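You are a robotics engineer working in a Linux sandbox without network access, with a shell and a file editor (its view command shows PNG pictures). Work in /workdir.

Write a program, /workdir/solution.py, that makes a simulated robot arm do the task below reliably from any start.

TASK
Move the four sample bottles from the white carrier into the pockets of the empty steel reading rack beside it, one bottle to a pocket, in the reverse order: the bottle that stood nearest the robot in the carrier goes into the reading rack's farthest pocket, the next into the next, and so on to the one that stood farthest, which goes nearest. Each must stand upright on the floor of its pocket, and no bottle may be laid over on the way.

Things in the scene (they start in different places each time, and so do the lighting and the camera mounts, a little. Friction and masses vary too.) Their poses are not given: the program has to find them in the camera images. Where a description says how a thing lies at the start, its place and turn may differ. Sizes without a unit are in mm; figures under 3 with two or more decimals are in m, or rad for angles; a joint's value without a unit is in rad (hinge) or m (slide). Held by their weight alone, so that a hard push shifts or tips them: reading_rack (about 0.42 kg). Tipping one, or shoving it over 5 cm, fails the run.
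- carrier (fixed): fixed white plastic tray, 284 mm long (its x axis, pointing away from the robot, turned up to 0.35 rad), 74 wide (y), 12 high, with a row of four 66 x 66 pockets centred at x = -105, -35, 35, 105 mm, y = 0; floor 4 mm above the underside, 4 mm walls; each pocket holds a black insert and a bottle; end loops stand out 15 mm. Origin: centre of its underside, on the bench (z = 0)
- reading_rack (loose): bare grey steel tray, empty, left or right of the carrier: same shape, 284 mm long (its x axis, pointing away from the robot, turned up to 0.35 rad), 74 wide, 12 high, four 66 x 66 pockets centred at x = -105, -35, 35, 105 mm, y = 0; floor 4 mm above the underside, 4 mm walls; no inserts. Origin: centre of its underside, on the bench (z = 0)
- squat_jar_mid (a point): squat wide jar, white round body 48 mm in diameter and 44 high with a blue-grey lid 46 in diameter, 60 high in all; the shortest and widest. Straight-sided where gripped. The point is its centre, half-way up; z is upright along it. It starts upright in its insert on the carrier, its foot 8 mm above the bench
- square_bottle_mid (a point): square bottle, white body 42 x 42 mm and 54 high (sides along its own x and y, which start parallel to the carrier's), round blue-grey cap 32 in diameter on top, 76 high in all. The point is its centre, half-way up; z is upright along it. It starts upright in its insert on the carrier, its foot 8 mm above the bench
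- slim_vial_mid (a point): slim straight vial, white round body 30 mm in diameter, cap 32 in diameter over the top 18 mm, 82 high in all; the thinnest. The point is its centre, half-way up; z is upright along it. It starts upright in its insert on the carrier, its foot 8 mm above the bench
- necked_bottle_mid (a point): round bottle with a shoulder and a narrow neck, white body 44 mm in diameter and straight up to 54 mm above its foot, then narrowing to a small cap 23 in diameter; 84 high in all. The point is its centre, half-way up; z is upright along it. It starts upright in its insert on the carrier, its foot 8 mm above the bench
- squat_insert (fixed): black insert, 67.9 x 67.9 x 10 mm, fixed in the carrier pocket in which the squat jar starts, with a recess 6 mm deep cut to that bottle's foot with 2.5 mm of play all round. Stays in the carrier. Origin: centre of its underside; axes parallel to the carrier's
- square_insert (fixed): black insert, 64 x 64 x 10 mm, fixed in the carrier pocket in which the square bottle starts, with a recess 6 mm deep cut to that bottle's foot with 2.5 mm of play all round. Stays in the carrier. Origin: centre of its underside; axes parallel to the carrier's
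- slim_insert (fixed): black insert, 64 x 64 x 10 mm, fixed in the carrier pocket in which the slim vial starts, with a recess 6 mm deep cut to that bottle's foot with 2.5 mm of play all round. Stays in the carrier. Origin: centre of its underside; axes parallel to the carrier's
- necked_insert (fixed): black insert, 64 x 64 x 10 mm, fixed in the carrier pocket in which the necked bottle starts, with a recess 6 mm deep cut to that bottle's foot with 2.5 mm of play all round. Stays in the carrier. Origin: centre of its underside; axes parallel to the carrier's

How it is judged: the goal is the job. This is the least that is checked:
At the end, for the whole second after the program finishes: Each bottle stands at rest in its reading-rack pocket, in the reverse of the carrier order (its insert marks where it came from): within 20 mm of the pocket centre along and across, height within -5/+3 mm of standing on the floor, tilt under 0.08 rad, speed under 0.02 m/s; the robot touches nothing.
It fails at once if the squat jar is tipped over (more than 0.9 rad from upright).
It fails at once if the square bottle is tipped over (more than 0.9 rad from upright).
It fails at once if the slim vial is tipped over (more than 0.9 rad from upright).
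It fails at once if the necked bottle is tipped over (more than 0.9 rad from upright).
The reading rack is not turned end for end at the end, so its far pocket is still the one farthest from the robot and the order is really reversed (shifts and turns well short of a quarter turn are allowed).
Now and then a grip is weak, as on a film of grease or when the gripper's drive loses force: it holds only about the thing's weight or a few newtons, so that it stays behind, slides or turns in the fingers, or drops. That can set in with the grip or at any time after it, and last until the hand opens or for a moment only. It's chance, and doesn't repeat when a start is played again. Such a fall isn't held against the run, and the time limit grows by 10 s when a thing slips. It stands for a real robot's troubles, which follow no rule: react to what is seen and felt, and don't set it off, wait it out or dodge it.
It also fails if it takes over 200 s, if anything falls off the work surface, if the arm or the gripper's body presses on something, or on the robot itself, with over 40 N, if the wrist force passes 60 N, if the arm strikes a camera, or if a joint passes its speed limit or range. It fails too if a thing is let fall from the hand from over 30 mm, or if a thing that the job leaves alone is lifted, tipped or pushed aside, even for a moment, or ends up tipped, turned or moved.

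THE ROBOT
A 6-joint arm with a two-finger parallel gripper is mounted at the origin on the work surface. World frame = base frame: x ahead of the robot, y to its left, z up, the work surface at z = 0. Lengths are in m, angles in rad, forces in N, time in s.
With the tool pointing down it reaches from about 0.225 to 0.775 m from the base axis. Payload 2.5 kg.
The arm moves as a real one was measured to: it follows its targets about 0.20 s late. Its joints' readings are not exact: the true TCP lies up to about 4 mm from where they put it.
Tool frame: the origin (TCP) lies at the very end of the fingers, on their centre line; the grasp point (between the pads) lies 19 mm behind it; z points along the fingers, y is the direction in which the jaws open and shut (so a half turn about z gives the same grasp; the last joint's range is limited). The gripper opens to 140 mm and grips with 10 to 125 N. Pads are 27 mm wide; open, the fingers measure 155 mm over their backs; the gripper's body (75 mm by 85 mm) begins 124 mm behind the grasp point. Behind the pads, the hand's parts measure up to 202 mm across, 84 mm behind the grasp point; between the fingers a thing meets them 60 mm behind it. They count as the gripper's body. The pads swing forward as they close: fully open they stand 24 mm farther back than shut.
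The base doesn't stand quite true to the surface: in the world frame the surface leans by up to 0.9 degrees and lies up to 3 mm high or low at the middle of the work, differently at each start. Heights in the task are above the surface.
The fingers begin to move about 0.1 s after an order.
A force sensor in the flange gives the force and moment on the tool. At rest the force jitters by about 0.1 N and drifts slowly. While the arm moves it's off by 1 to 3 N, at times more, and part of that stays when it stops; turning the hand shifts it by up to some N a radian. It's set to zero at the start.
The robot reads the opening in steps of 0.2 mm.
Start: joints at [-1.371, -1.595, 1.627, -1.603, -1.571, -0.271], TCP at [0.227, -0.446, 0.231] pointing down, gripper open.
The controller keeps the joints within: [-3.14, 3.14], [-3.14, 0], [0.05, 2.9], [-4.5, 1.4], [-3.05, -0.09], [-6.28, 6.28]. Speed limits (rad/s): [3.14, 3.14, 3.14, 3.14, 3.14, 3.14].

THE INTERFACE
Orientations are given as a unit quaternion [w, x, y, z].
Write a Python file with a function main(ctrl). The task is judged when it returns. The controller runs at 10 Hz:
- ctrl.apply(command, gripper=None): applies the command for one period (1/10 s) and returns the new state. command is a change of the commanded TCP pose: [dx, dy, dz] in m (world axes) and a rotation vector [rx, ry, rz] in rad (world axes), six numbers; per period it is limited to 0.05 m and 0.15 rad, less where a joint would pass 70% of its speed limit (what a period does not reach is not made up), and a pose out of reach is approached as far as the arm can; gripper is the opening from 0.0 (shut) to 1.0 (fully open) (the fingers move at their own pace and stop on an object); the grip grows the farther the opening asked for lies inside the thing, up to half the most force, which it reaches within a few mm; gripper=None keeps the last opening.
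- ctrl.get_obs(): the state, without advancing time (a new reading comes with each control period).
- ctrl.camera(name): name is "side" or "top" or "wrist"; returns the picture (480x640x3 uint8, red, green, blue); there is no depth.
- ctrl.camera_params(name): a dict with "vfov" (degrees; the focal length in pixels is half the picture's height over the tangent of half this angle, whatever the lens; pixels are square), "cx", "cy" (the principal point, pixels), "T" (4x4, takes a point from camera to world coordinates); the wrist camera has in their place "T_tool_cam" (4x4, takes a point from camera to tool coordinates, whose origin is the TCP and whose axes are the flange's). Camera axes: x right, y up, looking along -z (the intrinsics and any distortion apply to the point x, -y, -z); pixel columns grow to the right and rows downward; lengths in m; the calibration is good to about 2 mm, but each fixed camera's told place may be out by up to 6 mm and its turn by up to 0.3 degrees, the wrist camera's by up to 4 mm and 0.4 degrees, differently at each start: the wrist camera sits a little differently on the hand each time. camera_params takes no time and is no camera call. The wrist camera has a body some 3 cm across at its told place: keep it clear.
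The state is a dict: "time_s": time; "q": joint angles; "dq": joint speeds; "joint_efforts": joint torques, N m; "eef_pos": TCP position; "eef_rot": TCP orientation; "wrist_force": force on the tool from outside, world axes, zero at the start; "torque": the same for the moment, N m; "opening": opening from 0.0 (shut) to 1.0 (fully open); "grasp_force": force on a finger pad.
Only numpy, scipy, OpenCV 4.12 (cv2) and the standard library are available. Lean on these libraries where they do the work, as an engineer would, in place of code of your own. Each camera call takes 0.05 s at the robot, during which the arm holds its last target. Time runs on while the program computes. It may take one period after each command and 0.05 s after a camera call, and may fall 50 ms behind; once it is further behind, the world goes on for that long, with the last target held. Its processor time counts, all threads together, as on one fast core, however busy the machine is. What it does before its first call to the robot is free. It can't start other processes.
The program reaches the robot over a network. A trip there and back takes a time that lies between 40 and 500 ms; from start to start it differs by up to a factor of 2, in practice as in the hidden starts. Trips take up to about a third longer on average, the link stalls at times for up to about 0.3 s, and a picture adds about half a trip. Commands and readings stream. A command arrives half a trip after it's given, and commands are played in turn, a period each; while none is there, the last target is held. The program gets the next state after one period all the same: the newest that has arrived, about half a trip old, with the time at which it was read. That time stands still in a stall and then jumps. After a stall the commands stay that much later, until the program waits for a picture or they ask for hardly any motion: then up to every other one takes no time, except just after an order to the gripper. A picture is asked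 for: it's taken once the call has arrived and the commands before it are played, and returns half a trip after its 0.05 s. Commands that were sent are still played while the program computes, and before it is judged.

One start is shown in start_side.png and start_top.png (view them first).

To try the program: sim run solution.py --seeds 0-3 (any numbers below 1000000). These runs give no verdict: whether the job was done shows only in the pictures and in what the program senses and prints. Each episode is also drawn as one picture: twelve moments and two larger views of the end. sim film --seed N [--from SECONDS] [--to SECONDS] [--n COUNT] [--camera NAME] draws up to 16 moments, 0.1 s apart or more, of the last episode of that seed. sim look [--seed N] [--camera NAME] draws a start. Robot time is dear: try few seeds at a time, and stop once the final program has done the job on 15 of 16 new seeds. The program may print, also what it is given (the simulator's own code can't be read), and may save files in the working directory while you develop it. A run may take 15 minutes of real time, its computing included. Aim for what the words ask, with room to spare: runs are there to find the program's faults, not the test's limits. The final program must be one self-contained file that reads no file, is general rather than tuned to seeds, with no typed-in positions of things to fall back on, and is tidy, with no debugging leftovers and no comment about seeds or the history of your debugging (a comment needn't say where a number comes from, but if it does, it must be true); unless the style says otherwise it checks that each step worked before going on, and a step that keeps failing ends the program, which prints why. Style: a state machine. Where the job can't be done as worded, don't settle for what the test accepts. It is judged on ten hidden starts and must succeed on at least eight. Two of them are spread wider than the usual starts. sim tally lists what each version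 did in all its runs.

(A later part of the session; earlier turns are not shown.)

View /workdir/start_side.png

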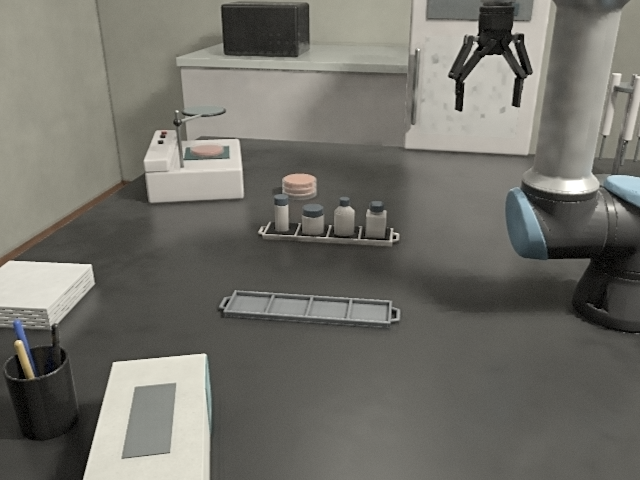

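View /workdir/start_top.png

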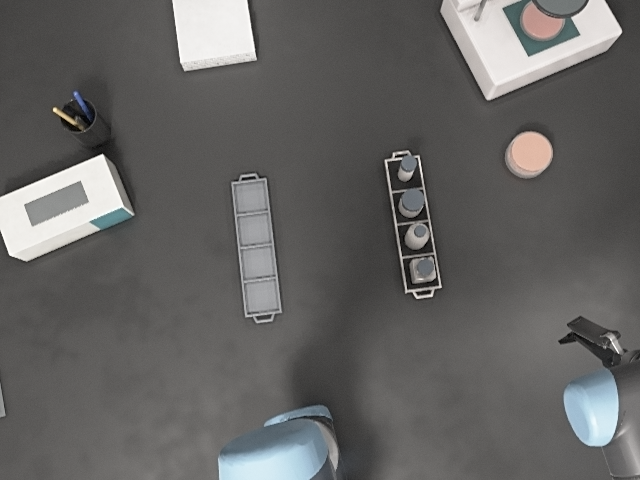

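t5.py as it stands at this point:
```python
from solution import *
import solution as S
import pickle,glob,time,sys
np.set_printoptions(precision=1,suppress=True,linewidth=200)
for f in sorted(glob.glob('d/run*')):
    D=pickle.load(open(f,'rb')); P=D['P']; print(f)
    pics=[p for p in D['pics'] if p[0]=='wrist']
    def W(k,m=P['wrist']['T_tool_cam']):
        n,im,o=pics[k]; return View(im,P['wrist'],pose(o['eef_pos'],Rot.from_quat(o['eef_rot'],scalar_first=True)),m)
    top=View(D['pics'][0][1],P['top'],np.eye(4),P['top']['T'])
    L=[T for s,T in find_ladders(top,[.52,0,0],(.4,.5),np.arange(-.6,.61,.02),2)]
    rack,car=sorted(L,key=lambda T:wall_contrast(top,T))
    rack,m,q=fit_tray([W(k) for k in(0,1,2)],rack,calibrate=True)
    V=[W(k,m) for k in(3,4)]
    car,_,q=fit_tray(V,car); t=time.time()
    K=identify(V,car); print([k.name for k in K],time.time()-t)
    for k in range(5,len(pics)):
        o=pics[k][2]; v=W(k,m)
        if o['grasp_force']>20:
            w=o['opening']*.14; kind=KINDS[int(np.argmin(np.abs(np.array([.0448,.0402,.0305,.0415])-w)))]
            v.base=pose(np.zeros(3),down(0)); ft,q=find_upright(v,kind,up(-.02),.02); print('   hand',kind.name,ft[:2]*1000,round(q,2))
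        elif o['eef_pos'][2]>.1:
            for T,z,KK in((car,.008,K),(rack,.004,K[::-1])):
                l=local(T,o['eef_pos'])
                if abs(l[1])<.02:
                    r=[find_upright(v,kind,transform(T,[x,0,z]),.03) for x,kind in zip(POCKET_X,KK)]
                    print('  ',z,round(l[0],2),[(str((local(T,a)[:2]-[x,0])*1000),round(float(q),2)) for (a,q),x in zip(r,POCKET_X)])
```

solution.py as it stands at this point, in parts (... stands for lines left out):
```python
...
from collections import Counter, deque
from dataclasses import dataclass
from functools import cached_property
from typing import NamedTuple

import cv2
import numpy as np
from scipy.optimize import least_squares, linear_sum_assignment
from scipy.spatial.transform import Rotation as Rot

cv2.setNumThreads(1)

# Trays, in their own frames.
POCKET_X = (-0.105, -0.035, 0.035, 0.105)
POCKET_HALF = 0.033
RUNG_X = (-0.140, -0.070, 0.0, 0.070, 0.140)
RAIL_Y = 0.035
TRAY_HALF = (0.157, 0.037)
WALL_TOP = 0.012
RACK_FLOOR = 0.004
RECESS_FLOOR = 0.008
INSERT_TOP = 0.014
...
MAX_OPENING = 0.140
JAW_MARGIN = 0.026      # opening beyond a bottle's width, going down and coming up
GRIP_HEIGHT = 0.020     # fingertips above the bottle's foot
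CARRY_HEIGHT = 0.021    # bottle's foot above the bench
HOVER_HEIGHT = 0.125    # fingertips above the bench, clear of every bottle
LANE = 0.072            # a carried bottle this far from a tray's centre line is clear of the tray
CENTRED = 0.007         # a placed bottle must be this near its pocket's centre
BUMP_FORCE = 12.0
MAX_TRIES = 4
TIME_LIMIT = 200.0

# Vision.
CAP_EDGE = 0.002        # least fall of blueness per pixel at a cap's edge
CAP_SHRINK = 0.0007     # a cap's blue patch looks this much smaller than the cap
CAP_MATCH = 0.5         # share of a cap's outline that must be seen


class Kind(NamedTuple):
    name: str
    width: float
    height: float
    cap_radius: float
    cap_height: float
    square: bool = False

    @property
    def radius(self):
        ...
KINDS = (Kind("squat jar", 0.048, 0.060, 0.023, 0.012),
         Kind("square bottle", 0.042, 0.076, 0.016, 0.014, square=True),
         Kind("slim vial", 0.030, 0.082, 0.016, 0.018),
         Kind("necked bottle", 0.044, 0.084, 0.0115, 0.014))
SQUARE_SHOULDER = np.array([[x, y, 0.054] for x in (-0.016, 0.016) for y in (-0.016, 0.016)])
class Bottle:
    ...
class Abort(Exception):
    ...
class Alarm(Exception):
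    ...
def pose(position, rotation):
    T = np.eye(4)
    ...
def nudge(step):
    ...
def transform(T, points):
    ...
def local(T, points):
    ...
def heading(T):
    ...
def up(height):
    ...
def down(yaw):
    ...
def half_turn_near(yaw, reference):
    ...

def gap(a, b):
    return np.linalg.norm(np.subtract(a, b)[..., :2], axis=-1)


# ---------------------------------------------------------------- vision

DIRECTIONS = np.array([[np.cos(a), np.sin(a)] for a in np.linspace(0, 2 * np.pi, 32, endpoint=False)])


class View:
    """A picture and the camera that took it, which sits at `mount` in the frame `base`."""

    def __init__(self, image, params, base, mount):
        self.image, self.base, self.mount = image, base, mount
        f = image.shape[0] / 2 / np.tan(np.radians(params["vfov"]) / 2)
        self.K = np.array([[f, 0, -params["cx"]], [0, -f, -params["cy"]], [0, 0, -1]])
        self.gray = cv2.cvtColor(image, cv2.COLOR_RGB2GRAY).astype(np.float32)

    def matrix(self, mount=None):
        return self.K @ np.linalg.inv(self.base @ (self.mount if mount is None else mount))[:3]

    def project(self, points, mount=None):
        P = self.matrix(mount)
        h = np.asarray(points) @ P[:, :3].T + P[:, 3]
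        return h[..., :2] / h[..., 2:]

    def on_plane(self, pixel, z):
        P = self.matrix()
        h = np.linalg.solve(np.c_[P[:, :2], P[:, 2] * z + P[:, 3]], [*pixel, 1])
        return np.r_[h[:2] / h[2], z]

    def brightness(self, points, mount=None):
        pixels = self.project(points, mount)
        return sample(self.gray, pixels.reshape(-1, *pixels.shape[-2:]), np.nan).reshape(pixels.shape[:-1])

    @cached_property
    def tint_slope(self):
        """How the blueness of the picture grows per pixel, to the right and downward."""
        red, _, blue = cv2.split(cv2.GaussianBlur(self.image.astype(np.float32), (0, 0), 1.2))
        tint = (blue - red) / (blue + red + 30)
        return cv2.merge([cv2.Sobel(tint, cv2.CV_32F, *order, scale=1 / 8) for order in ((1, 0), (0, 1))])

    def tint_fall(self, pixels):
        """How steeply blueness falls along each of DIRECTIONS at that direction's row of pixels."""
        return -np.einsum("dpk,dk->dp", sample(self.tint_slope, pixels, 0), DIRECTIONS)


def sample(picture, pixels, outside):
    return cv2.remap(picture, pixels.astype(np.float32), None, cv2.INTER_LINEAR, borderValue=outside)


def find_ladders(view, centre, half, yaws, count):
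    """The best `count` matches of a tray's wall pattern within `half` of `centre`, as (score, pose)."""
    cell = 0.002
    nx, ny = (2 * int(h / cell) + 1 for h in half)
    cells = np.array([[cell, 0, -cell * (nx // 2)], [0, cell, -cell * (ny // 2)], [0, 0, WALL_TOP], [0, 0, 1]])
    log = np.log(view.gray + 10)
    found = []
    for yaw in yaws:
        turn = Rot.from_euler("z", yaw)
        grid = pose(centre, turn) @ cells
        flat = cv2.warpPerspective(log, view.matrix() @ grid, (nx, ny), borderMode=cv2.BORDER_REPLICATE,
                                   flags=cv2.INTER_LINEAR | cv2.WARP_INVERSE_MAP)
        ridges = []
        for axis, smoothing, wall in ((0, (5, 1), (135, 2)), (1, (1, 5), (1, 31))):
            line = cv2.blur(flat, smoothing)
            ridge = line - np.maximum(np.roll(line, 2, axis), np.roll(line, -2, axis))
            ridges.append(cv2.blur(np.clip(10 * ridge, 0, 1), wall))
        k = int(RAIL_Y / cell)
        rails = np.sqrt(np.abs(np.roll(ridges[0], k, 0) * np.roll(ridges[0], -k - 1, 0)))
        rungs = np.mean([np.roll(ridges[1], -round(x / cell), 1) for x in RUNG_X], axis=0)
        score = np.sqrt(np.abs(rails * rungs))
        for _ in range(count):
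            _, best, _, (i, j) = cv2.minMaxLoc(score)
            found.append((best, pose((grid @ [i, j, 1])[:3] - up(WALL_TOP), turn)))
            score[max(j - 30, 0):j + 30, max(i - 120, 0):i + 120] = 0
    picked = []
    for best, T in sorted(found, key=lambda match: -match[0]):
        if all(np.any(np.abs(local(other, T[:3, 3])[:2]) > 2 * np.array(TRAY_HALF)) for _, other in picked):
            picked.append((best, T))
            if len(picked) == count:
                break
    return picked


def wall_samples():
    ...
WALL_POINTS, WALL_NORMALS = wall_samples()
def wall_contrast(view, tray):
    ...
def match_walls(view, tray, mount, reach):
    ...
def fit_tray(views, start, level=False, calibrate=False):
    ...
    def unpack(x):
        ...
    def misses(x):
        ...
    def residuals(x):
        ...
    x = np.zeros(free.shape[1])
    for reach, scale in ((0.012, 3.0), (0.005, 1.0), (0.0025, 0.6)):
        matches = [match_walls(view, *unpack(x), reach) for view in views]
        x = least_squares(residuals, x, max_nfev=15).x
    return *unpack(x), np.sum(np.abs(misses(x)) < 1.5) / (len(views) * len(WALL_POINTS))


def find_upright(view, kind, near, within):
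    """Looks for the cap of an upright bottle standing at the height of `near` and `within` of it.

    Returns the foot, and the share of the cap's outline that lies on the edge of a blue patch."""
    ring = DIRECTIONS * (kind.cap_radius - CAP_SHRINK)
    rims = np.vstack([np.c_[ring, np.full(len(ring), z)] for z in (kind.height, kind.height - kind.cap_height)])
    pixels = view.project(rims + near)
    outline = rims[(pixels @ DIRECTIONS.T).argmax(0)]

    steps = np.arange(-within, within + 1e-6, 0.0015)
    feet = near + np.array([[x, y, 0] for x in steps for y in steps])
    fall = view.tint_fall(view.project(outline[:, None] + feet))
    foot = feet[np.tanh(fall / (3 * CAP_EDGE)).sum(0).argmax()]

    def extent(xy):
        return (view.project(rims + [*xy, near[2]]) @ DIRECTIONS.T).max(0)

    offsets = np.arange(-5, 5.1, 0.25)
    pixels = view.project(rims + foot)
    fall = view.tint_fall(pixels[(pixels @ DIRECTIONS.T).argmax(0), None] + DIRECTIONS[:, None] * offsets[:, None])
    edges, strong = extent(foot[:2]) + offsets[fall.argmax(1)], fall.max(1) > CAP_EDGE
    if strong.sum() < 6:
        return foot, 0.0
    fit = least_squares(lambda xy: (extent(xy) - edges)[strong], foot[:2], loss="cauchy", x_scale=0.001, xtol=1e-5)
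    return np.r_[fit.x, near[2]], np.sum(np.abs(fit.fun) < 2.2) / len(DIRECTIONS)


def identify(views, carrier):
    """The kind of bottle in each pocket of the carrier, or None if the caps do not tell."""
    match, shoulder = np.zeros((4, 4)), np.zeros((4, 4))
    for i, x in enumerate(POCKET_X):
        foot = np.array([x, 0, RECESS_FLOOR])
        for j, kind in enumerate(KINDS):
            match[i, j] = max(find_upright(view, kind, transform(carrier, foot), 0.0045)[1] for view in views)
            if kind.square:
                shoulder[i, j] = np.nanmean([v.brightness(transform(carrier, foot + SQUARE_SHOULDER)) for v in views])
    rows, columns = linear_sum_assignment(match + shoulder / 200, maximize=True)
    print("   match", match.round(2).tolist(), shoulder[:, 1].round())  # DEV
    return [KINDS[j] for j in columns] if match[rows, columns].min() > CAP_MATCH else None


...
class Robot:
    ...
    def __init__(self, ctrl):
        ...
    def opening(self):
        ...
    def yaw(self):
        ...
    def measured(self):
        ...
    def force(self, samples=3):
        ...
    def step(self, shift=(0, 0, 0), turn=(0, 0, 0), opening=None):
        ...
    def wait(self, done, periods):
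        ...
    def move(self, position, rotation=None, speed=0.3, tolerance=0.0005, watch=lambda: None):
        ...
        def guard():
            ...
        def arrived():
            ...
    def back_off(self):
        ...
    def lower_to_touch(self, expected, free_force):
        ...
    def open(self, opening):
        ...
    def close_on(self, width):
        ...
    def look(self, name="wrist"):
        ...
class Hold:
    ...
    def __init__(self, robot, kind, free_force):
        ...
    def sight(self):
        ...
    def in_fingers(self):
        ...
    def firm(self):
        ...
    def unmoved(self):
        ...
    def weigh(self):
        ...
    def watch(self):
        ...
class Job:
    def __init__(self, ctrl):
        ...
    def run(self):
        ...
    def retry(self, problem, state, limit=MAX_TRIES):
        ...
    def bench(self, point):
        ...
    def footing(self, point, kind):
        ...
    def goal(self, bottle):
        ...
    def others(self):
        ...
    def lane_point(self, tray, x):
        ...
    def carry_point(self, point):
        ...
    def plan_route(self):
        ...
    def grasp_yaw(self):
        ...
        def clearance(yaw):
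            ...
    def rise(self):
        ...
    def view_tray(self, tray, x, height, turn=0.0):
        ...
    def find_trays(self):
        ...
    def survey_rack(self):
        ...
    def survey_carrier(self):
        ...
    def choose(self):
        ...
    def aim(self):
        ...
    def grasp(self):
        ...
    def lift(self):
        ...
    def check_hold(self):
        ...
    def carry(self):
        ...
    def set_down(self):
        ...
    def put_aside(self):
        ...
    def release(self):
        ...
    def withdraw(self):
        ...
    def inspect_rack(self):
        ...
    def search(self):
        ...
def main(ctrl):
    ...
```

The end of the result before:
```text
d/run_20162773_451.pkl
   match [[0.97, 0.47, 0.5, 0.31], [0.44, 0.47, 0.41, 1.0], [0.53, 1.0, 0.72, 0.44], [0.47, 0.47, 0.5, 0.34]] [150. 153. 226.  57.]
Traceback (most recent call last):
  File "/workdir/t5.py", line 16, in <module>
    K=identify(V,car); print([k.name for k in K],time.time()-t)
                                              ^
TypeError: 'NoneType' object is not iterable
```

```bash
cd /workdir; python3 - <<'E'
s=open('solution.py').read()
s=s.replace('''        tint = (blue - red) / (blue + red + 30)
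''','''        cast = np.median(blue[::8, ::8] / (red[::8, ::8] + 0.01))
        tint = (blue - cast * red) / (cv2.blur(blue + red, (31, 31)) + 30)
''')
s=s.replace("    return np.r_[fit.x, near[2]], np.sum","    if DBG: print(kind.name, (-fit.fun).round(1))  # DEV\n    return np.r_[fit.x, near[2]], np.sum").replace("cv2.setNumThreads(1)","cv2.setNumThreads(1)\nDBG = 0  # DEV")
open('solution.py','w').write(s)
s=open('t5.py').read()
s=s.replace("    for k in range(5","""    S.DBG=len(sys.argv)>1
    for x,kind in zip(POCKET_X,K): [find_upright(v,kind,transform(car,[x,0,.008]),.005) for v in V]
    S.DBG=0
    if len(sys.argv)>1: continue
    for k in range(5""")
open('t5.py','w').write(s)
E
python3 t5.py 1
```

```text
d/run_20162773_451.pkl
   match [[0.94, 0.53, 0.62, 0.34], [0.38, 0.56, 0.47, 1.0], [0.38, 1.0, 0.75, 0.5], [0.44, 0.88, 1.0, 0.41]] [150. 153. 226.  57.]
['squat jar', 'necked bottle', 'square bottle', 'slim vial'] 0.0694875717163086
squat jar [ 0.2 -0.  -0.2 -0.4 -0.9 -1.5 -1.9 -2.2 -2.3 -1.8 -1.  -0.7 -1.1 -1.   0.2  0.7  0.9 -0.9 -1.  -0.3 -0.1 -0.4 -0.6 -0.5 -1.4 -1.7 -1.2 -1.3 -1.1 -0.8  0.3  0.6]
squat jar [-0.1 -0.1 -0.1 -0.1  0.1 -0.2 -0.3 -0.3 -0.3 -0.6 -0.4 -0.2  0.1  0.3  0.1  0.1 -0.2 -1.2 -1.4 -1.1 -0.1 -0.   0.  -0.2 -0.2  0.4 -0.1 -2.3 -2.8 -2.3 -1.8  0.2]
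necked bottle [-0.5 -0.8 -0.5 -0.3 -0.5 -0.8 -1.  -1.5 -0.7 -1.1 -1.1 -0.8 -0.7 -0.2 -0.4 -0.1 -0.3 -0.7 -1.2 -1.5 -1.  -1.2 -1.  -0.8 -1.1 -0.6 -0.7 -0.2 -0.3 -0.3 -0.6 -0.2]
necked bottle [-0.2 -0.6 -0.7 -0.5 -0.5 -1.3 -1.8 -2.3 -2.6 -2.3 -2.2 -1.9 -1.3 -0.6 -0.5 -0.2 -0.3 -1.4 -1.6 -1.5 -1.  -0.7 -0.7 -0.2 -0.4 -1.  -1.8 -2.4 -2.2 -2.4 -2.  -0.8]
square bottle [-0.6 -0.1  0.1  0.1 -0.1 -0.8 -1.  -1.1 -1.1 -1.6 -2.1 -1.7 -1.3 -0.9 -0.9 -0.4  0.4 -0.3 -0.1 -0.5 -0.8 -0.6 -0.4 -0.  -0.2 -0.5 -0.8 -0.4 -0.8 -0.8 -0.5 -1. ]
square bottle [-0.5 -0.8 -0.6 -0.5 -0.3 -0.1 -0.7 -0.4 -0.7 -1.2 -0.9 -0.9 -0.6 -0.5 -0.2 -0.1 -0.  -0.2 -0.1 -0.5 -0.7 -0.9 -0.8 -1.6 -1.5 -1.3 -1.1 -1.1 -0.7  0.   0.5 -0.4]
slim vial [0.9 0.7 0.6 0.9 1.4 1.4 0.9 0.9 0.8 0.2 0.6 0.5 0.8 0.7 0.8 0.7 1.1 0.7 0.7 0.9 0.6 0.6 0.6 0.4 0.4 0.3 0.9 0.5 0.6 0.3 0.6 0.8]
d/run_20163294_451.pkl
   match [[0.47, 0.91, 0.88, 0.66], [1.0, 0.53, 0.44, 0.34], [0.53, 0.53, 0.53, 1.0], [0.44, 1.0, 1.0, 0.41]] [126. 166. 159. 240.]
['slim vial', 'squat jar', 'necked bottle', 'square bottle'] 0.07390499114990234
slim vial [ 0.1 -0.7 -0.7  0.  -0.1  0.1 -0.4 -0.6 -0.3 -0.1 -1.2 -1.6 -0.2  0.1 -0.2 -0.6  0.1 -0.1  0.4 -2.3 -1.9 -2.3 -2.1 -5.4 -5.9 -5.1 -5.3 -3.9 -3.  -1.8 -0.9  0.9]
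slim vial [-0.2 -0.1 -0.2 -0.6 -1.  -1.1 -0.8 -0.7 -0.9 -1.4 -0.6 -0.6 -0.4 -0.2  0.2  0.6 -1.  -0.9 -0.8 -1.1 -0.8 -0.9 -0.7 -0.8 -0.3 -0.6 -0.4 -0.8 -5.6 -5.5 -3.9 -3.8]
squat jar [-0.7 -0.6 -0.1  0.1  0.4  0.2 -0.3 -1.2 -1.1 -0.8 -0.7  0.7  0.8  1.   0.8  0.9  1.  -0.7 -0.6 -0.6 -0.1 -0.1 -0.2 -0.3 -0.4 -0.2 -0.1  0.6  0.7  0.8  0.9  0.1]
squat jar [-0.7 -0.6 -1.1 -0.1 -0.4 -1.2 -0.9 -0.8 -1.3 -1.4 -1.  -1.  -0.4 -0.4 -1.   0.2  0.2 -0.9 -1.4 -1.1 -0.4 -0.6 -1.3 -1.5 -2.2 -1.9 -1.1 -1.5 -0.7 -0.6  0.2  0. ]
necked bottle [-1.3 -0.6 -1.1 -1.1 -0.7 -1.2 -1.4 -1.9 -1.8 -2.  -2.3 -2.4 -1.9 -1.8 -2.2 -2.  -1.4 -1.1 -0.4 -0.3 -0.6 -1.  -1.  -0.5 -0.8 -0.7 -0.3 -0.5 -0.3 -0.1 -0.5 -0.6]
necked bottle [-2.7 -3.1 -3.  -3.4 -3.4 -3.7 -4.2 -4.1 -4.7 -4.7 -4.1 -4.  -3.5 -2.8 -2.  -1.6 -0.5 -0.8 -0.2 -0.4 -0.1 -0.3 -0.3 -0.2 -0.3 -0.3 -0.1 -0.3 -0.2 -0.5 -0.7 -1.8]
square bottle [ 0.1  0.4 -0.  -0.3 -0.2  0.3  0.4 -0.6 -0.   0.2 -0.2 -0.2  1. ]
square bottle [-0.4 -0.3 -0.5 -0.4 -0.1 -0.1 -0.6 -0.3 -0.3 -0.5 -0.6  0.  -0.3 -0.1 -0.4 -0.8 -0.5 -0.4 -0.2 -0.1 -0.3 -0.4 -0.6 -0.2 -0.7 -0.5 -0.6  0.3  0.1 -0.6 -0.6 -0.4]
d/run_20569119_451.pkl
   match [[0.22, 0.38, 0.28, 0.66], [0.38, 1.0, 1.0, 0.56], [0.28, 0.88, 0.69, 0.56], [1.0, 0.34, 0.31, 0.31]] [144.  59. 184. 120.]
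['necked bottle', 'slim vial', 'square bottle', 'squat jar'] 0.07677936553955078
necked bottle [ 0.2 -0.5 -0.  -0.3 -0.4 -0.5 -0.5 -0.3  0.1 -0.5 -0.3 -0.3 -0.1 -0.4 -0.  -0.4 -2.9 -3.2 -4.2 -4.9 -6.1 -6.7 -6.7 -0.7 -0.9 -6.5 -6.2 -5.7 -4.4 -4.1 -3.3 -2.2]
necked bottle [-1.1 -1.  -1.4 -1.2 -0.7  0.2 -0.1 -0.4 -0.2 -0.5 -0.7 -1.1 -0.7 -1.  -1.  -0.3 -1.4 -1.8 -2.2 -2.6 -2.8 -3.  -3.4 -2.9 -3.  -2.7 -3.1 -2.7 -2.  -1.  -0.5 -0.7]
slim vial [ 0.6 -0.4 -0.3 -0.1 -0.1 -0.2  0.  -0.6 -1.2 -0.8 -0.7 -0.5  0.1 -0.   0.3  0.2  0.2 -0.6 -1.1 -4.4 -4.4 -5.1 -5.5 -5.4 -5.1 -5.2 -3.3 -3.2 -3.3 -2.5 -0.9  1. ]
slim vial [0.6 0.3 0.  0.5 0.5 0.5 0.7 0.7 0.6 0.2 0.6 0.3 0.6 0.4 0.6 0.8 1.  0.5 0.5 0.3 0.  0.3 0.5 0.2 0.4 1.  1.  1.2 0.9 0.6 0.2 0.5]
square bottle [-1.2 -1.1 -1.4 -0.9  0.1 -0.8 -0.9 -1.  -1.1 -0.8 -0.7 -0.9 -0.3 -0.7 -0.3 -0.2 -0.3 -1.3 -1.1 -1.3 -2.1 -2.  -1.6 -2.  -1.9 -1.2 -1.5 -0.9 -0.5 -0.1 -0.4 -0.5]
square bottle [-1.1 -0.2 -0.4 -0.6 -1.3 -2.  -1.7 -2.3 -3.1 -2.2 -2.3 -2.1 -2.4 -1.5 -1.1 -0.3 -0.1 -0.6 -0.5 -0.8 -0.8 -0.4 -0.3 -0.2 -0.3 -0.5 -0.7 -0.4 -0.6  0.  -0.4 -1. ]
squat jar [ 0.5  0.3  0.6  0.7  0.6  0.3 -0.1 -0.4  0.6 -0.3 -0.   0.6  0.4  0.1  0.7  0.6  0.6 -0.   0.2  0.3  0.4  0.6  0.1  0.2 -0.1 -0.1  0.1  0.2  0.1 -0.   0.3  0.6]
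squat jar [ 0.4 -0.3 -0.2 -3.6  0.5  0.1  0.4 -0.4  0.1 -1.1  1.8]
d/run_20579535_451.pkl
   match [[1.0, 0.56, 0.72, 0.28], [0.56, 1.0, 0.94, 0.53], [0.31, 0.5, 0.41, 0.84], [0.44, 0.94, 1.0, 0.34]] [138. 208. 124.  57.]
['squat jar', 'square bottle', 'necked bottle', 'slim vial'] 0.07140088081359863
squat jar [ 0.1 -0.5 -0.4 -0.5 -0.6  0.3 -0.6 -0.3 -0.2 -0.2  0.3  0.2  0.4  0.  -0.1 -1.2 -0.4 -1.3 -2.7 -3.3 -1.7 -0.1  0.3 -0.2  1.7 -0.3  0.2 -1.2 -2.4 -2.3  1.3 -0.1]
squat jar [ 0.1  0.1  0.3 -0.5 -1.8 -0.9 -1.9 -1.5 -1.5 -1.5 -0.5 -0.5 -0.5 -0.2  0.   0.8  0.9  0.2 -1.  -1.  -0.4 -0.9 -0.6 -0.  -0.5 -0.5 -0.7 -0.7 -0.7 -0.8  1.   0.2]
square bottle [-1.5 -2.1 -2.  -0.7 -0.2  0.  -0.3 -0.4 -1.1 -0.6 -0.4 -0.3  0.3 -0.7 -1.2 -1.  -0.6 -0.9 -2.  -2.5 -3.  -3.5 -3.7 -4.6 -4.4 -3.9 -3.3 -2.7 -2.3 -2.1 -1.1 -0.3]
square bottle [-1.1 -1.2 -1.4 -1.1 -0.2  0.2 -0.7 -0.8 -0.8 -1.1 -0.6 -0.  -0.2 -0.1 -0.2 -0.3 -0.4 -0.5 -0.8 -0.7 -0.8 -0.4 -0.8 -0.5 -0.4 -0.4 -0.2  0.   0.5 -0.4 -0.8 -1.2]
necked bottle [-0.7 -1.5 -1.8 -2.3 -2.2 -2.2 -2.6 -2.4 -2.8 -2.2 -2.  -1.6 -1.4 -1.6 -1.2 -0.6 -0.8 -0.7 -0.2 -0.2 -0.3 -0.3 -0.9 -0.6 -0.7 -1.1 -0.5 -0.6 -0.8 -0.4 -0.1 -0.9]
necked bottle [-0.8 -0.9 -0.2 -1.1 -1.6 -1.7 -2.  -2.5 -2.5 -2.5 -2.7 -2.4 -2.3 -2.3 -1.4 -1.1 -0.5 -0.4 -0.  -0.4 -0.3 -0.3 -0.5 -0.9 -0.9 -1.  -0.5 -0.3 -0.4 -0.2 -0.1 -0.2]
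slim vial [0.2 0.4 0.3 0.7 0.7 1.2 0.9 0.7 0.8 0.9 0.7 0.3 0.1 0.5 0.3 0.9 1.1 0.9 0.7 0.8 0.3 0.9 0.4 0.3 0.3 0.2 0.9 0.8 0.4 0.5 0.7 1.1]
d/run_20620368_451.pkl
   match [[0.41, 0.88, 0.84, 0.66], [0.59, 0.59, 0.59, 1.0], [0.53, 1.0, 0.69, 0.5], [0.97, 0.34, 0.34, 0.25]] [128. 147. 227. 155.]
['slim vial', 'necked bottle', 'square bottle', 'squat jar'] 0.06354546546936035
slim vial [-0.4 -0.6 -0.3 -0.  -0.3 -0.6 -0.5 -0.2 -0.5 -1.  -0.4 -0.3 -0.5 -0.3 -0.6  0.1 -1.7 -2.5  1.3 -1.5 -1.2 -1.6 -1.5 -2.3 -1.5 -2.  -1.8 -6.2 -6.  -5.2 -4.2 -2.6]
slim vial [ 0.6  0.5 -0.4 -0.3 -0.4 -1.3 -0.8 -0.5 -0.7 -0.3 -0.3  0.3  0.7 -1.4 -0.3  0.1  0.2 -0.2 -3.6 -3.7 -4.3 -4.4 -4.7 -4.5 -4.5 -4.2 -3.4 -3.1 -2.2 -1.1 -0.2  0.7]
necked bottle [-2.4 -2.4 -3.1 -4.  -4.1 -4.7 -4.7 -4.9 -4.8 -4.7 -4.  -3.5 -3.  -2.5 -2.2 -2.4 -0.9 -0.6 -0.2 -0.  -0.4 -0.6 -0.3 -0.1 -0.2 -0.1 -0.3 -0.2 -0.3 -0.5 -0.6 -1.3]
necked bottle [-1.8 -1.6 -1.7 -1.3 -1.  -1.4 -1.2 -1.8 -1.9 -1.8 -1.1 -1.4 -0.9 -1.4 -1.3 -0.8 -1.  -0.6 -0.5 -0.9 -0.8 -0.6 -1.  -0.9 -0.8 -0.5 -0.4 -0.6 -0.8 -1.1 -1.1 -1.7]
square bottle [-0.5 -1.  -1.7 -1.2 -0.7 -0.7 -0.2 -0.9 -1.1 -0.5 -0.5 -0.7 -0.6 -0.3 -0.6 -0.5 -0.8 -1.3 -1.3 -1.5 -2.3 -2.1 -2.6 -2.4 -1.7 -1.5 -1.3 -0.6 -0.6 -0.4 -0.4 -0.5]
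square bottle [-0.4 -0.8 -0.3  0.1 -1.3 -1.7 -2.3 -2.2 -2.3 -2.5 -2.4 -2.  -2.  -0.9 -1.1 -0.4 -0.4  0.1 -0.5 -0.6 -0.9 -0.1 -0.7 -0.1 -0.4 -0.8 -0.4 -0.3 -0.3 -0.6 -0.4 -0.4]
squat jar [-0.6  0.2  0.5  0.6  0.4  0.9  0.5  1.   1.5 -0.5  1.3  2.3  2.5 -0.2 -0.8  1.4  2.1  0.8  0.7  0.4  0.4  0.3  0.8  0.2 -0.1 -0.3  0.7  0.4  0.2  0.5  0.5  0.3]
squat jar [ 2.2  0.  -0.2 -0.4  0.1 -0.3  1. ]
```

```bash
cd /workdir; python3 - <<'E'
s=open('solution.py').read()
def between(a,b,new):
    global s
    i=s.index(a); j=s.index(b,i); s=s[:i]+new+s[j:]
between('    @cached_property','def find_ladders','''    @cached_property
    def tint(self):
        """Blueness, zero for the bench."""
        red, _, blue = cv2.split(cv2.GaussianBlur(self.image.astype(np.float32), (0, 0), 1.5))
        tint = (blue - red) / (blue + red + 30)
        return tint - np.median(tint[::8, ::8])

    @cached_property
    def tint_slope(self):
        return slope_of(self.tint)

    @cached_property
    def gray_slope(self):
        return slope_of(np.log(self.gray + 30))


def slope_of(picture):
    return cv2.merge([cv2.Sobel(picture, cv2.CV_32F, *order, scale=1 / 8) for order in ((1, 0), (0, 1))])


def sample(picture, pixels, outside=0):
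    return cv2.remap(picture, pixels.astype(np.float32), None, cv2.INTER_LINEAR, borderValue=outside)


def outward_slope(view, slope, shape, places):
    """The slope of a picture out through the outline of a convex shape, for each of its trial places."""
    outline = shape[(view.project(shape + places.mean(0)) @ DIRECTIONS.T).argmax(0)]
    return np.einsum("pdk,dk->pd", sample(slope, view.project(places[:, None] + outline)), DIRECTIONS)


def grid_round(point, half, step):
    steps = np.linspace(-half, half, 2 * round(half / step) + 1)
    return point + np.stack(np.meshgrid(steps, steps, 0), -1).reshape(-1, 3)


''')
between('def find_upright','def identify','''def find_upright(view, kind, near, within):
    """Looks for the cap of an upright bottle standing at the height of `near` and `within` of it.

    The edge of its blue patch finds the cap, and the sharp rim of its top then places it exactly.
    Returns the foot, and how well the cap matches there, from 0 to 1."""
    top = np.c_[RING * kind.cap_radius, np.full(len(RING), kind.height)]
    cap = np.vstack([top, top - up(kind.cap_height)])

    def patch(feet):
        return np.tanh(-outward_slope(view, view.tint_slope, cap, feet) / 0.003).mean(1)

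    def rim(feet):
        return np.tanh(np.abs(outward_slope(view, view.gray_slope, top, feet)) / 0.05).mean(1)

    feet = grid_round(near, within, 0.0015)
    feet = grid_round(feet[patch(feet).argmax()], 0.003, 0.0003)
    patches, rims = patch(feet), rim(feet)
    best = (patches + rims).argmax()
    DBG.append((view, top + feet[best], patches[best], rims[best]))  # DEV
    return feet[best], np.sqrt(max(patches[best], 0) * rims[best])


''')
s=s.replace("DBG = 0  # DEV","DBG = []  # DEV")
s=s.replace("endpoint=False)])\n","endpoint=False)])\nRING = 0.98 * np.array([[np.cos(a), np.sin(a)] for a in np.linspace(0, 2 * np.pi, 96, endpoint=False)])\n",1)
s=s.replace("sample(self.gray, pixels.reshape(-1, *pixels.shape[-2:]), np.nan)","sample(self.gray, pixels.reshape(-1, *pixels.shape[-2:]), np.nan)")
s=s.replace("foot), 0.0045)","foot), 0.003)")
between('CAP_EDGE','\n\nclass Kind','''CAP_MATCH = 0.5         # least match for a cap to count as seen
''')
open('solution.py','w').write(s)
s=open('t5.py').read()
i=s.index("    S.DBG=len"); j=s.index("    for k in range(5")
s=s[:i]+s[j:]
s=s.replace("print([k.name","del S.DBG[-32:]; print([k.name")
s+='''
T=[]
for v,top,p,r in S.DBG:
    px=v.project(top); c=px.mean(0); h=max(np.ptp(px[:,0])*.8,30)
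    if not(0<c[1]<480): continue
    k=50/h; M=np.array([[k,0,50-k*c[0]],[0,k,50-k*c[1]]]); t=cv2.warpAffine(v.image,M,(100,100))
    for q in (px@M[:,:2].T+M[:,2])[::4]: cv2.circle(t,tuple(q.round().astype(int)),0,(255,0,0))
    cv2.putText(t,f'{p:.2f} {r:.2f}',(0,10),0,.4,(255,255,0)); T.append(t)
while len(T)%19: T.append(T[0]*0)
cv2.imwrite('m.png',np.vstack([np.hstack(T[i:i+19]) for i in range(0,len(T),19)])[...,::-1])
'''
open('t5.py','w').write(s)
E
python3 t5.py
```

View /workdir/m.png

```text
d/run_20162773_451.pkl
   match [[0.96, 0.48, 0.52, 0.4], [0.51, 0.51, 0.52, 0.92], [0.62, 0.91, 0.9, 0.49], [0.52, 0.95, 0.98, 0.47]] [150. 153. 226.  57.]
['squat jar', 'necked bottle', 'square bottle', 'slim vial'] 0.06453943252563477
   0.008 -0.11 [('[0.6 0.6]', 0.94), ('[-2.4 -0.5]', 0.89), ('[-1.5  0.4]', 0.88), ('[-33.3 -14.6]', 0.11)]
   hand squat jar [-0.3  0. ] 0.85
   hand squat jar [-0.6  0. ] 0.85
   hand squat jar [-0.3  0. ] 0.91
   hand squat jar [-0.3  0. ] 0.89
   0.004 0.1 [('[ 5.7 -3.3]', 0.11), ('[ -8.9 -13.2]', 0.48), ('[-33.3  21.9]', 0.47), ('[-0.3 -0.1]', 0.86)]
   0.008 -0.04 [('[16.3  0.5]', 0.35), ('[-2.7 -0.7]', 0.82), ('[-2.4 -0.8]', 0.91), ('[-1.2 -0.2]', 0.95)]
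   hand necked bottle [-1.5  0. ] 0.85
   hand necked bottle [-1.2  0.3] 0.86
   hand necked bottle [-1.2  0.3] 0.87
   hand necked bottle [-1.2  0.3] 0.85
   0.004 0.03 [('[22.6  4.8]', 0.42), ('[-34.5  19.2]', 0.42), ('[-1.6 -1. ]', 0.8), ('[-1.7 -0.7]', 0.87)]
   0.008 0.03 [('[29.6 13.3]', 0.42), ('[-13.9  13.7]', 0.31), ('[-2.1 -0.8]', 0.88), ('[-1.9 -0.8]', 0.97)]
   hand square bottle [-1.8 -0.3] 0.85
   hand square bottle [-1.8 -0.3] 0.83
   hand square bottle [-1.8  0. ] 0.88
   hand square bottle [-1.5 -0.3] 0.86
   0.004 -0.04 [('[15.8 18.9]', 0.42), ('[-1.8 -0.1]', 0.84), ('[-1.4  0.6]', 0.9), ('[-0.5  0.8]', 0.85)]
   0.008 0.1 [('[-12.6  -0.2]', 0.16), ('[ 1.6 -4. ]', 0.48), ('[-23.3  18.2]', 0.3), ('[-2.4 -0.2]', 0.92)]
   hand slim vial [-2.5 -0.6] 0.81
   hand slim vial [-2.5 -0.6] 0.83
   hand slim vial [-2.2 -0.3] 0.91
   hand slim vial [-2.2 -1.2] 0.88
   0.004 -0.11 [('[-1.6 -1. ]', 0.86), ('[-1.7  0.5]', 0.93), ('[-2.8 -0. ]', 0.84), ('[-30.1  19. ]', 0.2)]
   0.004 -0.03 [('[-1.3 -0.9]', 0.94), ('[-1.5 -1.3]', 0.78), ('[-1.   0.4]', 0.88), ('[-1.   1.6]', 0.83)]
d/run_20163294_451.pkl
   match [[0.55, 0.98, 0.97, 0.57], [0.96, 0.48, 0.5, 0.45], [0.7, 0.59, 0.61, 0.93], [0.61, 0.94, 0.93, 0.46]] [126. 166. 159. 240.]
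['slim vial', 'squat jar', 'necked bottle', 'square bottle'] 0.0585026741027832
   0.008 -0.11 [('[-0.5 -1.4]', 0.88), ('[-0.8 -1.5]', 0.97), ('[-0.5 -1.4]', 0.84), ('[-29.   13.4]', 0.0)]
   hand slim vial [-1.2  0.3] 0.83
   hand slim vial [-1.2  0.3] 0.86
   hand slim vial [-0.6  0.3] 0.9
   hand slim vial [-0.6  0. ] 0.86
   0.004 0.1 [('[4.3 0.4]', 0.14), ('[ -3.6 -16.3]', 0.49), ('[-22.9  13.4]', 0.33), ('[-0.1 -0.7]', 0.75)]
   0.008 -0.04 [('[9.4 4.3]', 0.34), ('[ 0.8 -0.7]', 0.9), ('[-0.5 -1.4]', 0.94), ('[-0.8 -1.5]', 0.88)]
   hand squat jar [-0.9  0.9] 0.83
   hand squat jar [-0.9  1.2] 0.84
   hand squat jar [0.  0.9] 0.84
   hand squat jar [-0.3 -0.3] 0.74
   0.004 0.03 [('[18.2  7.1]', 0.42), ('[-4.4 24.4]', 0.37), ('[-0.4  1.1]', 0.8), ('[-0.4 -0.8]', 0.76)]
   0.008 0.03 [('[ 1.  -5.6]', 0.4), ('[-18.   12.2]', 0.19), ('[-1.  -1.9]', 0.89), ('[-0.2 -1.3]', 0.94)]
   hand necked bottle [-0.6  0.3] 0.76
   hand necked bottle [-0.6  0.6] 0.77
   hand necked bottle [-0.6  0.3] 0.78
   hand necked bottle [-0.3  0. ] 0.8
   0.004 -0.04 [('[3.  1.6]', 0.39), ('[ 0.2 -0.6]', 0.87), ('[-0.5 -0.5]', 0.85), ('[ 0.5 -0.5]', 0.74)]
   0.008 0.1 [('[ 4.5 -5.9]', 0.0), ('[27.7 14.1]', 0.39), ('[-29.1  23.3]', 0.4), ('[-1.6 -1.1]', 0.96)]
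   hand square bottle [-1.5  0. ] 0.9
   hand square bottle [-1.5  0. ] 0.88
   hand square bottle [-1.2 -0.3] 0.82
   hand square bottle [-0.6  0.6] 0.81
   0.004 -0.11 [('[-0.5 -0.5]', 0.92), ('[ 0.1 -0.3]', 0.95), ('[-0.7  0.1]', 0.79), ('[-36.2  21.4]', 0.1)]
   0.004 -0.03 [('[ 0.5 -0.5]', 0.89), ('[-0.4 -0.8]', 0.78), ('[-0.2 -0.4]', 0.84), ('[-0.  0.]', 0.75)]
d/run_20569119_451.pkl
   match [[0.51, 0.56, 0.53, 0.92], [0.53, 0.97, 0.99, 0.53], [0.6, 0.97, 0.94, 0.53], [0.96, 0.44, 0.45, 0.34]] [144.  59. 184. 120.]
['necked bottle', 'slim vial', 'square bottle', 'squat jar'] 0.05976247787475586
   0.008 0.01 [('[ 0.3 -0.9]', 0.91), ('[-0.5  0.5]', 0.84), ('[ 0.7 -0.1]', 0.97), ('[-0.1  0.3]', 0.97)]
   0.008 -0.09 [('[0.2 0.4]', 0.9), ('[0.5 0.5]', 0.99), ('[0.5 0.5]', 0.95), ('[0.4 0.7]', 0.24)]
   0.008 0.01 [('[ 0.5 -0.8]', 0.91), ('[-0.5  0.5]', 0.84), ('[ 0.7 -0.1]', 0.97), ('[-0.1  0.3]', 0.97)]
   0.008 -0.09 [('[0.2 0.4]', 0.89), ('[0.8 0.5]', 0.99), ('[0.5 0.5]', 0.95), ('[0.4 0.7]', 0.24)]
   0.008 0.01 [('[ 0.5 -0.8]', 0.91), ('[-0.5  0.5]', 0.84), ('[ 0.7 -0.1]', 0.97), ('[-0.1  0.3]', 0.97)]
   0.008 -0.09 [('[0.2 0.4]', 0.9), ('[0.8 0.5]', 0.99), ('[0.5 0.5]', 0.95), ('[0.4 0.7]', 0.24)]
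d/run_20579535_451.pkl
   match [[0.92, 0.43, 0.48, 0.38], [0.64, 0.97, 0.96, 0.52], [0.61, 0.57, 0.54, 0.97], [0.52, 0.95, 0.98, 0.47]] [138. 208. 124.  57.]
['squat jar', 'square bottle', 'necked bottle', 'slim vial'] 0.05539965629577637
   0.008 -0.11 [('[-0.6  0.2]', 0.94), ('[0.9 0.1]', 0.95), ('[ 0.6 -0.2]', 0.87), ('[-32.4  19.5]', 0.11)]
   hand squat jar [-0.9 -0.6] 0.76
   0.008 -0.1 [('[0.3 0.3]', 0.93), ('[ 1.2 -0.2]', 0.95), ('[ 0.6 -0.2]', 0.87), ('[-32.4  19.8]', 0.11)]
   hand squat jar [-0.3 -0.3] 0.76
   0.008 -0.11 [('[-0.7  0.8]', 0.92), ('[0.9 0.1]', 0.95), ('[ 0.6 -0.2]', 0.86), ('[-32.4  19.5]', 0.12)]
   hand squat jar [-0.3 -0.3] 0.77
   0.008 -0.11 [('[-0.7  0.8]', 0.93), ('[0.9 0.1]', 0.96), ('[ 0.6 -0.2]', 0.87), ('[-32.7  19.5]', 0.1)]
   hand squat jar [-0.3 -0.3] 0.77
d/run_20620368_451.pkl
   match [[0.5, 0.98, 0.97, 0.54], [0.73, 0.6, 0.59, 0.96], [0.65, 0.95, 0.91, 0.51], [0.97, 0.45, 0.46, 0.38]] [128. 147. 227. 155.]
['slim vial', 'necked bottle', 'square bottle', 'squat jar'] 0.05698871612548828
   0.008 -0.1 [('[-0.5 -0.7]', 0.87), ('[-0.2 -0.9]', 0.96), ('[-0.4 -1.3]', 0.88), ('[-20.4   4.2]', 0.05)]
   hand slim vial [0.9 0. ] 0.77
   hand slim vial [0.9 0. ] 0.79
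   hand slim vial [1.5 0. ] 0.91
   hand slim vial [1.8 0. ] 0.82
   0.004 -0.02 [('[ 2.8 -9.5]', 0.4), ('[-24.8  19.6]', 0.35), ('[-11.1 -17. ]', 0.4), ('[1.1 0.4]', 0.77)]
   0.008 -0.03 [('[7.8 4.8]', 0.36), ('[-0.1 -1.5]', 0.87), ('[-0.2 -0.9]', 0.96), ('[-1.3 -1.1]', 0.94)]
   hand necked bottle [0.3 0. ] 0.84
   hand necked bottle [0.3 0. ] 0.84
   hand necked bottle [0.9 0.3] 0.85
   hand necked bottle [0.9 0. ] 0.71
   0.004 -0.02 [('[2.5 6.8]', 0.38), ('[ 35.6 -14.1]', 0.44), ('[ 1.3 -0.2]', 0.98), ('[1.1 0.4]', 0.77)]
   0.008 0.04 [('[-21.6   2.2]', 0.36), ('[-5.3 20.7]', 0.26), ('[-0.2 -0.9]', 0.91), ('[-0.   0.3]', 0.98)]
   hand square bottle [1.5 0.3] 0.89
   hand square bottle [1.2 0. ] 0.89
   hand square bottle [1.8 0.3] 0.88
   hand square bottle [1.8 0.3] 0.77
   0.004 -0.02 [('[2.4 7.1]', 0.37), ('[ 1.9 -0. ]', 0.8), ('[ 1.4 -0.5]', 0.99), ('[1.4 0.5]', 0.77)]
   0.008 0.11 [('[25.3 -5. ]', 0.25), ('[12.5 -0.5]', 0.38), ('[-14.2  19.4]', 0.41), ('[-1.6  0.4]', 0.94)]
   hand squat jar [ 0.6 -0.6] 0.87
   hand squat jar [0.3 0.3] 0.87
   hand squat jar [1.2 1.2] 0.87
   hand squat jar [0.6 0. ] 0.83
   0.004 -0.02 [('[1.  0.7]', 0.93), ('[ 1.9 -0. ]', 0.88), ('[ 1.4 -0.5]', 0.98), ('[1.1 0.4]', 0.77)]
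```

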